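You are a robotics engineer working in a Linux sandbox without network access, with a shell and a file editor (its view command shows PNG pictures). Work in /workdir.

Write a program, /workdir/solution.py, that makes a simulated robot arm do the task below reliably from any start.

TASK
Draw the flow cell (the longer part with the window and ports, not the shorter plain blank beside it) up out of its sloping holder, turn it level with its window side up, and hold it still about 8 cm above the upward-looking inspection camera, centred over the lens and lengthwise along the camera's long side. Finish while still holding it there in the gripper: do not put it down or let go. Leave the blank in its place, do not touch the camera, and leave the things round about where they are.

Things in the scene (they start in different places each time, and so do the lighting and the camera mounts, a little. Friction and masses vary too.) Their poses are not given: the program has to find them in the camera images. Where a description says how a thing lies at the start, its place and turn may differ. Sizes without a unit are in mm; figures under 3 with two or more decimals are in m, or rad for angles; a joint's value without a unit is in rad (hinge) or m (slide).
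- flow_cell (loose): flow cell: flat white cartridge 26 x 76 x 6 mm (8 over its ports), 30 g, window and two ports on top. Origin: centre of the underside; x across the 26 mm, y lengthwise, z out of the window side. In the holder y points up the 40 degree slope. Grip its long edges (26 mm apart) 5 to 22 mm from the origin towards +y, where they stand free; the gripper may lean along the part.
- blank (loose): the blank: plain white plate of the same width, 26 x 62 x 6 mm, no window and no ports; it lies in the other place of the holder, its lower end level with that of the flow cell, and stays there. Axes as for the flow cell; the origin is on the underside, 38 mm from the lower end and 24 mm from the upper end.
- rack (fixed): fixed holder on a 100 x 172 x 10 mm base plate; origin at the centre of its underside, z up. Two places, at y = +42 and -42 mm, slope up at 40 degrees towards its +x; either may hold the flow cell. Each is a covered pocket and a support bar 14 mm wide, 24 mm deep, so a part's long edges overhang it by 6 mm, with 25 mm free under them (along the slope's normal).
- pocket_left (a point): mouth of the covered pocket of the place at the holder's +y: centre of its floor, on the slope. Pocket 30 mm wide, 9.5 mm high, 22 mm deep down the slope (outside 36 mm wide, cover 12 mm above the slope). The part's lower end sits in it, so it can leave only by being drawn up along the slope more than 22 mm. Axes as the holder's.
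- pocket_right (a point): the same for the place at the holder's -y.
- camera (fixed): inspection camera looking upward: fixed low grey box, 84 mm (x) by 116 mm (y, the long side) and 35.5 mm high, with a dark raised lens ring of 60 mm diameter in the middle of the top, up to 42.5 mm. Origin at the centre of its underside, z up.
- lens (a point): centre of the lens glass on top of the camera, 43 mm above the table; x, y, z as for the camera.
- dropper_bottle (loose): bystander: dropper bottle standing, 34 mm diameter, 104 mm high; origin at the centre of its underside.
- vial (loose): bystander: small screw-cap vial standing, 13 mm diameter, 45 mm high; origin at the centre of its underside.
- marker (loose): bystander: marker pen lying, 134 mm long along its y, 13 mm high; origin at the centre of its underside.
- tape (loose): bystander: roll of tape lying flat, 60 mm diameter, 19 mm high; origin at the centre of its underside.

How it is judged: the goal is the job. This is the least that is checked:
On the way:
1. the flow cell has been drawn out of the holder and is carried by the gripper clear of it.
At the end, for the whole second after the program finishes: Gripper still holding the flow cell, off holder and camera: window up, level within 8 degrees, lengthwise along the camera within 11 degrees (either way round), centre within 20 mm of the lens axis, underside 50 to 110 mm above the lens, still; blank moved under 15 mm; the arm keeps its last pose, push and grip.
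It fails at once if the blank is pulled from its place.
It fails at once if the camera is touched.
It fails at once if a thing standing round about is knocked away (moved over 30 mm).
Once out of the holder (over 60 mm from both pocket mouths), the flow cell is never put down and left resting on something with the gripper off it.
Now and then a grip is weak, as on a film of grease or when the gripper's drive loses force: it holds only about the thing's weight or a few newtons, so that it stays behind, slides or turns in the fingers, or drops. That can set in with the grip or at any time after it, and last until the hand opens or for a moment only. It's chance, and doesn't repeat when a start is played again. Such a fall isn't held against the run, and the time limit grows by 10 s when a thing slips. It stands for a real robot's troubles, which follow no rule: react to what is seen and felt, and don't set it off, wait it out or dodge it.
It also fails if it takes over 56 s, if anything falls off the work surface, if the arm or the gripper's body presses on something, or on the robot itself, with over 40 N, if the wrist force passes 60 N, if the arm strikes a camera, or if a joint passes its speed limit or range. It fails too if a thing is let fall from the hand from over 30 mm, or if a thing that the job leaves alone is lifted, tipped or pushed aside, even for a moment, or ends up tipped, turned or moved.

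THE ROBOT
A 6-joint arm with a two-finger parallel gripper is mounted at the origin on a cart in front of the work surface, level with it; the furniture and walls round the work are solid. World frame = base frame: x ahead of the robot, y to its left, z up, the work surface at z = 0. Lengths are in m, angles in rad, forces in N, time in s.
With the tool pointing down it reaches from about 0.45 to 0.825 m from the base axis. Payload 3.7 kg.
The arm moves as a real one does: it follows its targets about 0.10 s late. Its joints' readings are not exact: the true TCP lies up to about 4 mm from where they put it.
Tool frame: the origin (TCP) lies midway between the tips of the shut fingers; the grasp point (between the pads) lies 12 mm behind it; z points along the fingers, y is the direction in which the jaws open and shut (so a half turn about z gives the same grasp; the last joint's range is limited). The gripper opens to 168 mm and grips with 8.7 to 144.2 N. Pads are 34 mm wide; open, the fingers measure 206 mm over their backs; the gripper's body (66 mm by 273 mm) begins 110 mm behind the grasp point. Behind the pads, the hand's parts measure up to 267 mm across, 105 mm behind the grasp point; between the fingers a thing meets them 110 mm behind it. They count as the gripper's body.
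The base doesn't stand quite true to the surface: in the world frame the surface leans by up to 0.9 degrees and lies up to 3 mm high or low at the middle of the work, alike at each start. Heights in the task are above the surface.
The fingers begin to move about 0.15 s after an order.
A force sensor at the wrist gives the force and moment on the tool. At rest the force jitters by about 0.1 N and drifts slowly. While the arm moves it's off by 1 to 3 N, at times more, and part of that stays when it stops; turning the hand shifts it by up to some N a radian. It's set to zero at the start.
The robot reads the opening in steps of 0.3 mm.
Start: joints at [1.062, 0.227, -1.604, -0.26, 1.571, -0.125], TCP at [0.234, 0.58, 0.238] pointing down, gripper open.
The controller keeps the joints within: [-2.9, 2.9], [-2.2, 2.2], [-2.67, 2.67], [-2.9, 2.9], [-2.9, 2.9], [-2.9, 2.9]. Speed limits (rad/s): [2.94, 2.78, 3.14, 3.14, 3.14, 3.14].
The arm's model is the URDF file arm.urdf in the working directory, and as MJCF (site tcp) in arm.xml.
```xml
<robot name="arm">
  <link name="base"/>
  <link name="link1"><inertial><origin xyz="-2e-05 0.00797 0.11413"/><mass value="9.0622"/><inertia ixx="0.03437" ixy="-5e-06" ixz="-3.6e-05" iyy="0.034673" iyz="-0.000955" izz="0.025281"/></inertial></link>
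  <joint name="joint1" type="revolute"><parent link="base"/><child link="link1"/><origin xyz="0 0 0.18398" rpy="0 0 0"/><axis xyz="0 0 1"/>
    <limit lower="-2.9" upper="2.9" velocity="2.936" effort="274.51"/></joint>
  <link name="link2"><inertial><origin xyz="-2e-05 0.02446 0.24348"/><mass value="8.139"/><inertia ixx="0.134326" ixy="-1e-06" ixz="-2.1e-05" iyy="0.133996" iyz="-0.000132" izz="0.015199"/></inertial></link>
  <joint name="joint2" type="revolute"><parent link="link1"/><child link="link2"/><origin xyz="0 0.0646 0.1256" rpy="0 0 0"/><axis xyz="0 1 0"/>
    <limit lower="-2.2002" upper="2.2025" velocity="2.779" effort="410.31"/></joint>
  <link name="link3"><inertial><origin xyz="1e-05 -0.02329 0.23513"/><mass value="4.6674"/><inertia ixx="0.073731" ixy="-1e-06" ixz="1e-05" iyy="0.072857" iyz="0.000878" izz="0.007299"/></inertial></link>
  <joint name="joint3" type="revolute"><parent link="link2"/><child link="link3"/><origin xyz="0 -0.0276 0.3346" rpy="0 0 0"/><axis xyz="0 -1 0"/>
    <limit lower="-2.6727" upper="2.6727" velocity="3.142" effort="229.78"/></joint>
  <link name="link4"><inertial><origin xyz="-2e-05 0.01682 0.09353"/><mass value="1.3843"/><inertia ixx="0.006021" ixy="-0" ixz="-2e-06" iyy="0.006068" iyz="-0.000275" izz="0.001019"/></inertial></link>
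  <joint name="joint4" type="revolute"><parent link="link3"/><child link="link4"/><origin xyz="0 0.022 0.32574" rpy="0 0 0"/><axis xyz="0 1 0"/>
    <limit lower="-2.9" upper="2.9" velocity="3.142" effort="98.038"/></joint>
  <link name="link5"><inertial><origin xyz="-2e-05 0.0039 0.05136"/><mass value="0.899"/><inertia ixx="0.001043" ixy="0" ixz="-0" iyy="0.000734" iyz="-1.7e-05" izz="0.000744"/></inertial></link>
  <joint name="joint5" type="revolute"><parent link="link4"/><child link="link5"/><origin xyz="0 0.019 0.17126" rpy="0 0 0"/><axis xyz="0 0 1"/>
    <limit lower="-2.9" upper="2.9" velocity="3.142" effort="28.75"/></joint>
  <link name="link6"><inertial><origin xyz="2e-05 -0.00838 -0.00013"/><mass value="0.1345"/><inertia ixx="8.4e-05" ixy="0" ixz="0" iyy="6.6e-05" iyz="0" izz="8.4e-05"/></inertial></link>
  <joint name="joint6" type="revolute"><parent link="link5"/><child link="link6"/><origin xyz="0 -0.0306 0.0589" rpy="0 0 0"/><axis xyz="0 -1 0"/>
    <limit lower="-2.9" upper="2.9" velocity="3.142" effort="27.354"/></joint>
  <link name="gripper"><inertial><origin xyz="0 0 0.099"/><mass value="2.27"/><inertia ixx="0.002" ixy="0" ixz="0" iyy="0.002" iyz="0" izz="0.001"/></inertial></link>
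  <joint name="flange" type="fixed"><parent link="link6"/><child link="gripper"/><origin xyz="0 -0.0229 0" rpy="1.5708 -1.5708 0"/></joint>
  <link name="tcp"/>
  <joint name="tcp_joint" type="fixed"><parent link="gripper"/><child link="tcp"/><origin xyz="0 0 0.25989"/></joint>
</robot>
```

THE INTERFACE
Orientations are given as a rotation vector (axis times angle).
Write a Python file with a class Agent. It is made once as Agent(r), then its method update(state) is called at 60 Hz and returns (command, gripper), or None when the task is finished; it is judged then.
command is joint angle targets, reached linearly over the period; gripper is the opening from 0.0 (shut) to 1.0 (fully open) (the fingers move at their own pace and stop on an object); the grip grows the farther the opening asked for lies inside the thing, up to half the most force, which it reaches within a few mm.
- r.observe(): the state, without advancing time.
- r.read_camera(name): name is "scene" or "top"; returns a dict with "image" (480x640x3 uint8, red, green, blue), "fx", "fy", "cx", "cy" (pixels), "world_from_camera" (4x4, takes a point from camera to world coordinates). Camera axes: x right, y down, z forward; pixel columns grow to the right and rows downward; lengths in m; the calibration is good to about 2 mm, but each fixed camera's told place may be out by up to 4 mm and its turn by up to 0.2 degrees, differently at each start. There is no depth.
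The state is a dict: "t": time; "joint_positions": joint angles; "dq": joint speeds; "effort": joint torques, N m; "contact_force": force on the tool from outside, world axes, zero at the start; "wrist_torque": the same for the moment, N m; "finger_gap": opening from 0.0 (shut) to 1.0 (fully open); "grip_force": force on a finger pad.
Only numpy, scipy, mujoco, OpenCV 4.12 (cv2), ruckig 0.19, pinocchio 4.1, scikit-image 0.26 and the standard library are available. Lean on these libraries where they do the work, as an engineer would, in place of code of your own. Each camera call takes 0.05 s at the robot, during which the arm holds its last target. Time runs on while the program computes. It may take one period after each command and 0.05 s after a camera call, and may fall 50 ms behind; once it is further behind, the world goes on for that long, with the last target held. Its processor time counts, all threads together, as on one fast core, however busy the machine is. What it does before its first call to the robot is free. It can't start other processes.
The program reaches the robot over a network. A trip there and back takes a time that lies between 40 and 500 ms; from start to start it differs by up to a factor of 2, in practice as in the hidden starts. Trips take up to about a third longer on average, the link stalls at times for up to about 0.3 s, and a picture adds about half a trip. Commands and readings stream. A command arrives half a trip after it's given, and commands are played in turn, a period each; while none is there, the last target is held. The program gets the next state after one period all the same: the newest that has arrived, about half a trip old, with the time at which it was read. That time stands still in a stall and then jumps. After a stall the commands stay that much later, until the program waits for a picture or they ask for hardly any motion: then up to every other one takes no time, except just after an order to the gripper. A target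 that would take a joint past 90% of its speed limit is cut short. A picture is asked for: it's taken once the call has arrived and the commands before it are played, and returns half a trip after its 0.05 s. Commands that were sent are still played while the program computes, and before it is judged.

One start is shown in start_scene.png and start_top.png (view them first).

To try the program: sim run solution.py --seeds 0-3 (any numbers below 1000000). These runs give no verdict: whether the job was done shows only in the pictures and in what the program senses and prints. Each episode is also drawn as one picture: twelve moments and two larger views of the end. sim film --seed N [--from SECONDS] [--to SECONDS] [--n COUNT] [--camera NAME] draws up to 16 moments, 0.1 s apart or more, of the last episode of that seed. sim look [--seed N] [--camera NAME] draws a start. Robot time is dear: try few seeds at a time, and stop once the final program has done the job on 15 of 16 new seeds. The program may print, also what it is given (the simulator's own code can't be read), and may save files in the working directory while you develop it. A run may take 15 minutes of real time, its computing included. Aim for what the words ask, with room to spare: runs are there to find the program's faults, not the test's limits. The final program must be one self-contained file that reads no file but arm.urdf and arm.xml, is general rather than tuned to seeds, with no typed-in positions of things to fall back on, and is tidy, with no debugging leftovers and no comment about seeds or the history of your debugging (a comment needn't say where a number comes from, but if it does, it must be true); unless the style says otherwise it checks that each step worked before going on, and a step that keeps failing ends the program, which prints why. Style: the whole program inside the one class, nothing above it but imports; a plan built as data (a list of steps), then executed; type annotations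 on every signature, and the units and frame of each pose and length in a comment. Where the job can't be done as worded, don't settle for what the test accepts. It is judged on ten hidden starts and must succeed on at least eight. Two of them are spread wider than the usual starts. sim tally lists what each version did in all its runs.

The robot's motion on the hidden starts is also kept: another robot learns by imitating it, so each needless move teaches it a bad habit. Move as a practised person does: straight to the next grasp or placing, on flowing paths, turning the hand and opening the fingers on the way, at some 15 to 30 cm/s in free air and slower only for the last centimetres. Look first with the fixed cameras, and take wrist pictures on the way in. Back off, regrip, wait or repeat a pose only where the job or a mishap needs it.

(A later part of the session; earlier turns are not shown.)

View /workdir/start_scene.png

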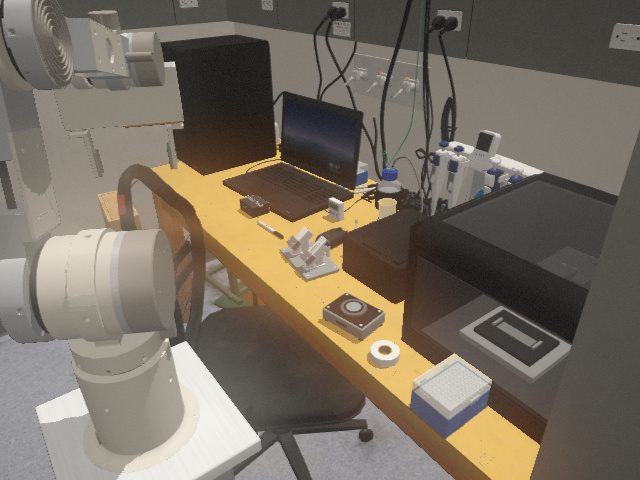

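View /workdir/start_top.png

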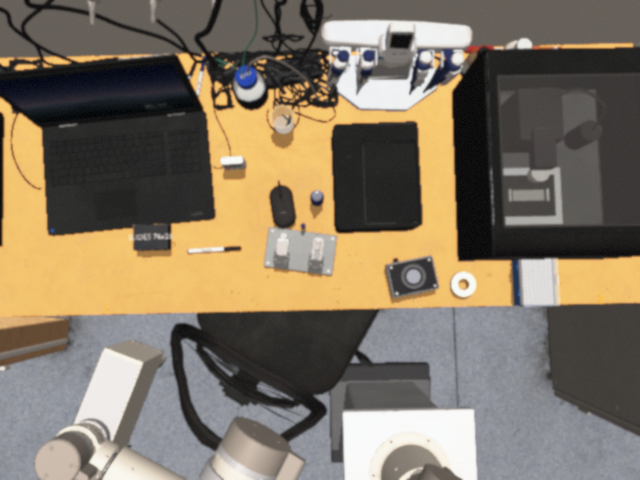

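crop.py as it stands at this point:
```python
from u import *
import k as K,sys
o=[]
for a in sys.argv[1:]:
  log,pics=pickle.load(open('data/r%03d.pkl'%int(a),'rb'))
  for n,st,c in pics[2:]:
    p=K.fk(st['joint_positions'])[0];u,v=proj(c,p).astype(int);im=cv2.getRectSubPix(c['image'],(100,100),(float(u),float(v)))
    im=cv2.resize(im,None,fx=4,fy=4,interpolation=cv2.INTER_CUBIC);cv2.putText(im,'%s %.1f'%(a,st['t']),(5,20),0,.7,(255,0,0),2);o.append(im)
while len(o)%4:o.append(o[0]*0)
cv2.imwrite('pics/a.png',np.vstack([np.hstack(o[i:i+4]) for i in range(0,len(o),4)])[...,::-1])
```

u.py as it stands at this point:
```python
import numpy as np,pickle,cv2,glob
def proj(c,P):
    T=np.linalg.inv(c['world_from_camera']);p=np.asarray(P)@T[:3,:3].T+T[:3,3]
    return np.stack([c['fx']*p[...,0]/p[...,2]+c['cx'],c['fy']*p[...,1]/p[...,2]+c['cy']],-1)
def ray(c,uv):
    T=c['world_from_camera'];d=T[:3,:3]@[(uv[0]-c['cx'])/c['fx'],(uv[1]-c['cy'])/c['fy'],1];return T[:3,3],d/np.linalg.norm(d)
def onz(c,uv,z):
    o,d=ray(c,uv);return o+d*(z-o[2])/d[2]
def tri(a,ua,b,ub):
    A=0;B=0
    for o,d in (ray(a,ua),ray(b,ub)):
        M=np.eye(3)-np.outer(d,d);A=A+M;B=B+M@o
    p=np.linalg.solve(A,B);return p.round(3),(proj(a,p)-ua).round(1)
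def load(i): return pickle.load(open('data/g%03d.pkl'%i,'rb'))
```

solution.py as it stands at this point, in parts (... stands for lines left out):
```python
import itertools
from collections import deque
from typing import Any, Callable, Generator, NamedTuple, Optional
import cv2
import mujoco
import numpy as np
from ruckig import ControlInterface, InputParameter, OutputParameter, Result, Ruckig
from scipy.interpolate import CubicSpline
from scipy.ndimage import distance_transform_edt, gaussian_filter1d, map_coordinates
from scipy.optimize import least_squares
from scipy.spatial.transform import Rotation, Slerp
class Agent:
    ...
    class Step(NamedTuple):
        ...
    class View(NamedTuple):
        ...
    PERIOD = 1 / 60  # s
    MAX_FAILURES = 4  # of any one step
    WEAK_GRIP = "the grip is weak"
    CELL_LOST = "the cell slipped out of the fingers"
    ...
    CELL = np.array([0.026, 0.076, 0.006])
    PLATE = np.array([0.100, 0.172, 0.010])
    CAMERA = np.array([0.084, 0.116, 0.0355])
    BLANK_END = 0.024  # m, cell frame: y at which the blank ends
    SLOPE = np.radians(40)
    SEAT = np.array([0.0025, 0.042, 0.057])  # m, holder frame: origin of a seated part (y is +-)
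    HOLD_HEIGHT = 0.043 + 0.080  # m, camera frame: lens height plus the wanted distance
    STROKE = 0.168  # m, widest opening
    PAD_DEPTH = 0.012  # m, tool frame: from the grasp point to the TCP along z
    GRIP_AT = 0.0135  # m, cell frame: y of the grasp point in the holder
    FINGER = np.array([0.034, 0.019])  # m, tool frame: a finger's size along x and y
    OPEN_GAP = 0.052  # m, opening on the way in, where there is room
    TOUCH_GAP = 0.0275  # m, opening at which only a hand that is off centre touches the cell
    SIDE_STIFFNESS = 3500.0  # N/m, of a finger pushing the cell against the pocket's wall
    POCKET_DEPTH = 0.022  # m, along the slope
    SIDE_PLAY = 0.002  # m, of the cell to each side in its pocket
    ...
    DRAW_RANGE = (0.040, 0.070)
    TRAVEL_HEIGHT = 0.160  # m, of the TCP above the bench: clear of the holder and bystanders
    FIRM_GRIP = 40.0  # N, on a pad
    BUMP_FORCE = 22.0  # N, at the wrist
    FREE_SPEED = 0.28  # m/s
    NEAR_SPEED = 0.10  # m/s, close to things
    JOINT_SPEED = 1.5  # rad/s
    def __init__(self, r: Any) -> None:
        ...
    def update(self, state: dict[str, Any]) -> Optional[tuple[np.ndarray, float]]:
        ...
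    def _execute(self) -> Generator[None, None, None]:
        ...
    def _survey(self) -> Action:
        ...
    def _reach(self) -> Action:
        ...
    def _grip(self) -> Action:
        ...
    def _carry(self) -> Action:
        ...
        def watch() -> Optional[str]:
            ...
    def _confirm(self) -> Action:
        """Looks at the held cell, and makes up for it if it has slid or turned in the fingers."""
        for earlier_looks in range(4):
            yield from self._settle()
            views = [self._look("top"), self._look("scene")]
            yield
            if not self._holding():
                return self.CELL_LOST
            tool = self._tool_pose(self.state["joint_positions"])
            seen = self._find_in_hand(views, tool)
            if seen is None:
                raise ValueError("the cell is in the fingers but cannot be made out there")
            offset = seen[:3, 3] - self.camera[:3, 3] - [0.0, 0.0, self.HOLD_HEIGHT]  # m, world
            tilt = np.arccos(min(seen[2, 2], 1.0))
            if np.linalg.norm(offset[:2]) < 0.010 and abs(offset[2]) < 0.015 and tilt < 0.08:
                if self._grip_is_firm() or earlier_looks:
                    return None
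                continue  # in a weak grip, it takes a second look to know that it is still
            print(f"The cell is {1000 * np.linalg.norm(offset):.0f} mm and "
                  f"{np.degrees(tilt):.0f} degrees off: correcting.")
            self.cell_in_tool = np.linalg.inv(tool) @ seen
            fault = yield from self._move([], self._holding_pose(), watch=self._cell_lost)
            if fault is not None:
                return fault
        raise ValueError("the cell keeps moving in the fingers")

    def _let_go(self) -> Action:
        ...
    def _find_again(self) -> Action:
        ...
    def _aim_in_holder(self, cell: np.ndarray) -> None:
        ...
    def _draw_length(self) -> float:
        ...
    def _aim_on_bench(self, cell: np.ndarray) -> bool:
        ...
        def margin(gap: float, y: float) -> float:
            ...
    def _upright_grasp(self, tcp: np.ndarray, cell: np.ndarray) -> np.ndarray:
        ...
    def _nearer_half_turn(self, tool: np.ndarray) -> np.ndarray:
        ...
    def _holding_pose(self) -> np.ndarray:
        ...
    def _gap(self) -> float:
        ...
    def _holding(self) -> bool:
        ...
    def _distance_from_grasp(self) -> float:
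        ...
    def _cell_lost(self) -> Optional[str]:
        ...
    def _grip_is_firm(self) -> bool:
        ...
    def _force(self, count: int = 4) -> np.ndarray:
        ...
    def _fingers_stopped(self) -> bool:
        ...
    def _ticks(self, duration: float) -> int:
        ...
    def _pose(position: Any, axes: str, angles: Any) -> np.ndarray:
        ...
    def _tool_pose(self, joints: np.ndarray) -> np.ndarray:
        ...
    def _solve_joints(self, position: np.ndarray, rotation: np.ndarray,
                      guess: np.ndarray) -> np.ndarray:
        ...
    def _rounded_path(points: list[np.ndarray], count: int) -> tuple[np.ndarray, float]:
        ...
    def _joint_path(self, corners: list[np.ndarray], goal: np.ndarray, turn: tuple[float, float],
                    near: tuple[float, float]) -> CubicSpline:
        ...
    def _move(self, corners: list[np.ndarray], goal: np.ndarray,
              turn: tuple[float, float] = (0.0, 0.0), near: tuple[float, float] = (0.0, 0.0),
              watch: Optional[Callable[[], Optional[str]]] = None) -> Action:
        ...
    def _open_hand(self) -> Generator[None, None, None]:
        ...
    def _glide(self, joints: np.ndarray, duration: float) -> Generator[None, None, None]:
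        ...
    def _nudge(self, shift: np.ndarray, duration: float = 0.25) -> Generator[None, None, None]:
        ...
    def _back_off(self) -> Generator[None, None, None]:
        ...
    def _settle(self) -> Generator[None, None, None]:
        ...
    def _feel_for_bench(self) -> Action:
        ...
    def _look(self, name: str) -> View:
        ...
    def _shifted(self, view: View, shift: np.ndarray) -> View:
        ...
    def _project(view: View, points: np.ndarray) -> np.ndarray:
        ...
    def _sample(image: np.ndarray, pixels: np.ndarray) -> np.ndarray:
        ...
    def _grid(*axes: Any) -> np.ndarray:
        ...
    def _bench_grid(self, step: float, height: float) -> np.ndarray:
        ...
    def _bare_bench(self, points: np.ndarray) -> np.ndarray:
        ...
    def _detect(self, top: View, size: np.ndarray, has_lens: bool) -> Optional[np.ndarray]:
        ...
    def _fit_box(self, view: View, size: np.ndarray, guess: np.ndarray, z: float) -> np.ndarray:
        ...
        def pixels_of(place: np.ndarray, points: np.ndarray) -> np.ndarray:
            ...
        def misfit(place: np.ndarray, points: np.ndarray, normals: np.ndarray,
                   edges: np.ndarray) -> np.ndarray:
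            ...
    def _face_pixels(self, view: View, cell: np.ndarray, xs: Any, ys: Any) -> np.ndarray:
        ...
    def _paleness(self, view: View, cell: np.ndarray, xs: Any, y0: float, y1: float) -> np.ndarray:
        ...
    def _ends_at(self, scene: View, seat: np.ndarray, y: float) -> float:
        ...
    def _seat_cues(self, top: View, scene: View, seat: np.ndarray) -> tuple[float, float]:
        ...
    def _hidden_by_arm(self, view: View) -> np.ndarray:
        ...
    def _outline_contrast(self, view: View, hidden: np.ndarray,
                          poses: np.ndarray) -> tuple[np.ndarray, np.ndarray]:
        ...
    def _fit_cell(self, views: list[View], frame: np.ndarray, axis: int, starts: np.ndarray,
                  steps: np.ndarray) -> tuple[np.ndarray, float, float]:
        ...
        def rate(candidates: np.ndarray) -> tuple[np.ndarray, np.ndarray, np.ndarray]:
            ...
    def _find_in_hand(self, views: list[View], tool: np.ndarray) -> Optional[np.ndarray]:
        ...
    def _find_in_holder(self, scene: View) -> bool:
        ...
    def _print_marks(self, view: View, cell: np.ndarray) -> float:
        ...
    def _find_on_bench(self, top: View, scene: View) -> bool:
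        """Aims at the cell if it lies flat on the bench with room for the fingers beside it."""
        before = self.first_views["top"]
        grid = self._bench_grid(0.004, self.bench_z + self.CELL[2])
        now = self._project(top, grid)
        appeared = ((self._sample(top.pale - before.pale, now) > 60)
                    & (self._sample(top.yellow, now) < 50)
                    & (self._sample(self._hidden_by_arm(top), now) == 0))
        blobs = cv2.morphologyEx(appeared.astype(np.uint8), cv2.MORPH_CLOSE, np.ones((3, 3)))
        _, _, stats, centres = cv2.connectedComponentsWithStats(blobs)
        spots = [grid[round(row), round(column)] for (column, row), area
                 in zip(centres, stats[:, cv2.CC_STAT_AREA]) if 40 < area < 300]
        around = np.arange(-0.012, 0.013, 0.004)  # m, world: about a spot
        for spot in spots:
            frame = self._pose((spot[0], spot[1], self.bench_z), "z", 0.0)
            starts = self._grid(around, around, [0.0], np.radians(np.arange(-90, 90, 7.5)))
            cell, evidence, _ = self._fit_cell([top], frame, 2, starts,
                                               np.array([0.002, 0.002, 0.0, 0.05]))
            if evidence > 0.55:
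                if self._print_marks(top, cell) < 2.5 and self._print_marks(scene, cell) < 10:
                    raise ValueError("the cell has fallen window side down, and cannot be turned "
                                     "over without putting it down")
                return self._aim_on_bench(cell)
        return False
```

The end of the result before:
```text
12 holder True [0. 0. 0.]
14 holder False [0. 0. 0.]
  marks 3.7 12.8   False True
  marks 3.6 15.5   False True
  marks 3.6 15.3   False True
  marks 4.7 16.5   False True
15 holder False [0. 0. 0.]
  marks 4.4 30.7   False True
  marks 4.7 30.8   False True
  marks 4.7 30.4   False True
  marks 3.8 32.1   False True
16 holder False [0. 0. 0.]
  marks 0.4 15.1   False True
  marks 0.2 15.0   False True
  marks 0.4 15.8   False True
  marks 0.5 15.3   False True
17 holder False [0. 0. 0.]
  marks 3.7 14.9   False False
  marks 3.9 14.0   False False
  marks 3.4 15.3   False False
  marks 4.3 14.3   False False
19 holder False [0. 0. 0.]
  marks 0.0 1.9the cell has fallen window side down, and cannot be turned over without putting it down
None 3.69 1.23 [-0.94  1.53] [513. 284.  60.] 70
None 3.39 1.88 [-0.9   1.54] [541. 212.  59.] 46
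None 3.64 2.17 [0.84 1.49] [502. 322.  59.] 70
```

```bash
cd /workdir; python3 - <<'E'
s=open('solution.py').read()
def rep(a,b):
    global s
    assert s.count(a)==1,(s.count(a),a);s=s.replace(a,b)
rep('''            if np.linalg.norm(offset[:2]) < 0.010 and abs(offset[2]) < 0.015 and tilt < 0.08:
''','''            aside = np.linalg.norm(offset[:2])  # m, from the lens axis
            print(f"The cell is seen {1000 * aside:.0f} mm off the lens axis, {1000 * offset[2]:+.0f}"
                  f" mm off its height and {np.degrees(tilt):.1f} degrees off level.")
            if aside < 0.010 and abs(offset[2]) < 0.015 and tilt < 0.08:
''')
rep('''            print(f"The cell is {1000 * np.linalg.norm(offset):.0f} mm and "
                  f"{np.degrees(tilt):.0f} degrees off: correcting.")
''','')
rep('''mm off the lens axis, {1000 * offset[2]:+.0f}"
                  f" mm off its height and {np.degrees(tilt):.1f} degrees off level.")''','''mm off the lens axis, "
                  f"{1000 * offset[2]:+.0f} mm off its height and "
                  f"{np.degrees(tilt):.1f} degrees off level.")''')
rep('''                return self._aim_on_bench(cell)
''','''                print("The cell has fallen on the bench; which side is up is seen only roughly.")
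                return self._aim_on_bench(cell)
''')
open('solution.py','w').write(s)
E
. ./mk.sh; mk behind 111; mk drop 12; cat solution.py dbg_tail.py > dbg.py; for s in 106 132 118 127; do sim run dbg.py --seeds $s | grep -v '^1 run'; done
```

```text
seed 111: ran (17.04 s, 0.29 s of it while the program computed)
  peaks (forces smoothed over 0.04 s; joint_speed as a share of its limit): {'wrist_N': 6.78, 'joint_speed': 0.48}
  printed:
    survey@0.0 reach@0.0 grip@4.3 carry@5.6 Step 'carry' failed at 7.2 s: the cell slipped out of the fingers.
    let go@7.2 find again@8.0 reach@8.0 grip@10.0 carry@11.4 confirm@14.1 
    fit [ 2.  -5.   0.6] [ 1.6 -0.  -0. ] [0.7  0.87]
    
    fit [ 1.7 -6.   0.9] [0.7 0.  0. ] [0.71 0.87]
    The cell is seen 5 mm off the lens axis, +1 mm off its height and 1.6 degrees off level.
    Done: the flow cell is held over the inspection camera.
    saved 20 seat [0.495 0.182 0.061] cam [ 0.5   -0.04   0.004]
seed 111 drawn, picture: /workdir/pics/film_39_111.png
seed 12: ran (33.97 s, 0.57 s of it while the program computed)
  peaks (forces smoothed over 0.04 s; joint_speed as a share of its limit): {'wrist_N': 19.42, 'joint_speed': 0.48}
  printed:
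    survey@0.0 reach@0.0 grip@3.6 nudge [ 0.3 -2.2  0. ] carry@5.3 Step 'carry' failed at 7.9 s: the cell slipped out of the fingers.
    let go@7.9 find again@8.7 
    fit [-2.5 -9.9  0. ] [  0.    0.  -43.9] [0.23 1.  ]
    
    fit [-2.   0.6  0. ] [  0.    0.  -61.7] [0.96 1.  ]
    The cell has fallen on the bench; which side is up is seen only roughly.
    reach@12.0 nudge [0.  0.  1.1] grip@23.7 carry@24.9 confirm@27.3 
    fit [ 3.4  2.8 -1.2] [ 6.3  0.  -0. ] [0.31 0.38]
    
    fit [ 3.4  2.8 -1.1] [6.3 0.  0. ] [0.31 0.38]
    The cell is seen 5 mm off the lens axis, -1 mm off its height and 6.3 degrees off level.
    
    fit [ 3.4 -0.8 -4.2] [-7.2  0.   0. ] [0.2  0.21]
    
    fit [-0.2 -6.2 -0.4] [-8. -0. -0.] [0.2  0.21]
    The cell is seen 4 mm off the lens axis, -4 mm off its height and 7.2 degrees off level.
    
    fit [-3.9 -2.5  4.2] [ 4.4 -0.   0. ] [0.32 0.39]
    
    fit [-3.9 -2.5  4.2] [ 4.4 -0.   0. ] [0.32 0.39]
    The cell is seen 5 mm off the lens axis, +4 mm off its height and 4.4 degrees off level.
    Done: the flow cell is held over the inspection camera.
    saved 21 seat [0.468 0.394 0.057] cam [0.477 0.117 0.   ]
seed 12 drawn, picture: /workdir/pics/film_40_12.png
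seed 106: stopped at 8.13 s: the force at the wrist passed 60 N (8.13 s, 0.53 s of it while the program computed)
  peaks (forces smoothed over 0.04 s; joint_speed as a share of its limit): {'wrist_N': 105.09, 'joint_speed': 0.23}
  printed:
    survey@0.0 reach@0.0 grip@4.7 carry@6.3 
seed 106 drawn, picture: /workdir/pics/film_41_106.png
seed 132: ran (11.19 s, 0.07 s of it while the program computed)
  peaks (forces smoothed over 0.04 s; joint_speed as a share of its limit): {'wrist_N': 2.61, 'joint_speed': 0.33}
  printed:
    survey@0.0 reach@0.0 grip@3.3 nudge [-1.2  2.  -0. ] carry@4.9 confirm@8.3 
    fit [ 2.9 -5.   0.6] [1.7 0.  0. ] [0.6  0.75]
    
    fit [ 3.7 -8.  -0.8] [ 0. -0.  0.] [0.63 0.75]
    The cell is seen 6 mm off the lens axis, +1 mm off its height and 1.7 degrees off level.
    Done: the flow cell is held over the inspection camera.
    saved 22 seat [0.534 0.448 0.061] cam [ 0.516 -0.042  0.004]
seed 132 drawn, picture: /workdir/pics/film_42_132.png
seed 118: ran (10.19 s, 0.38 s of it while the program computed)
  peaks (forces smoothed over 0.04 s; joint_speed as a share of its limit): {'wrist_N': 4.06, 'joint_speed': 0.48}
  printed:
    survey@0.0 reach@0.0 grip@3.4 carry@4.5 confirm@7.5 
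    fit [-4.2  3.4 -1.2] [ 3.7  0.  -0. ] [0.64 0.72]
    
    fit [-4.2  3.2 -1.5] [ 3.7  0.  -0. ] [0.64 0.73]
    The cell is seen 5 mm off the lens axis, -1 mm off its height and 3.7 degrees off level.
    Done: the flow cell is held over the inspection camera.
    saved 23 seat [0.491 0.393 0.055] cam [ 0.455  0.01  -0.002]
seed 118 drawn, picture: /workdir/pics/film_43_118.png
seed 127: ran (10.39 s, 0.68 s of it while the program computed)
  peaks (forces smoothed over 0.04 s; joint_speed as a share of its limit): {'wrist_N': 12.16, 'joint_speed': 0.48}
  printed:
    survey@0.0 reach@0.0 grip@4.3 carry@5.3 confirm@8.1 
    fit [ 0.6 -2.8  1.8] [ 2.9 -0.  -0. ] [0.68 0.78]
    
    fit [ 0.6 -3.1  1.4] [ 2.1  0.  -0. ] [0.68 0.78]
    The cell is seen 3 mm off the lens axis, +2 mm off its height and 2.9 degrees off level.
    Done: the flow cell is held over the inspection camera.
    saved 24 seat [0.505 0.192 0.057] cam [ 0.468 -0.045  0.   ]
seed 127 drawn, picture: /workdir/pics/film_44_127.png
```

View /workdir/pics/film_41_106.png

```bash
cd /workdir; python3 crop.py 22 23 24 20; python3 -c "
from u import *
d=load(29)
cv2.imwrite('pics/b.png',np.hstack([cv2.resize(d['top'][0]['image'][170:270,250:380],None,fx=7,fy=7,interpolation=cv2.INTER_CUBIC),cv2.resize(d['scene'][0]['image'][200:300,280:410],None,fx=7,fy=7,interpolation=cv2.INTER_CUBIC)])[...,::-1])"
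```

View /workdir/pics/b.png

View /workdir/pics/a.png

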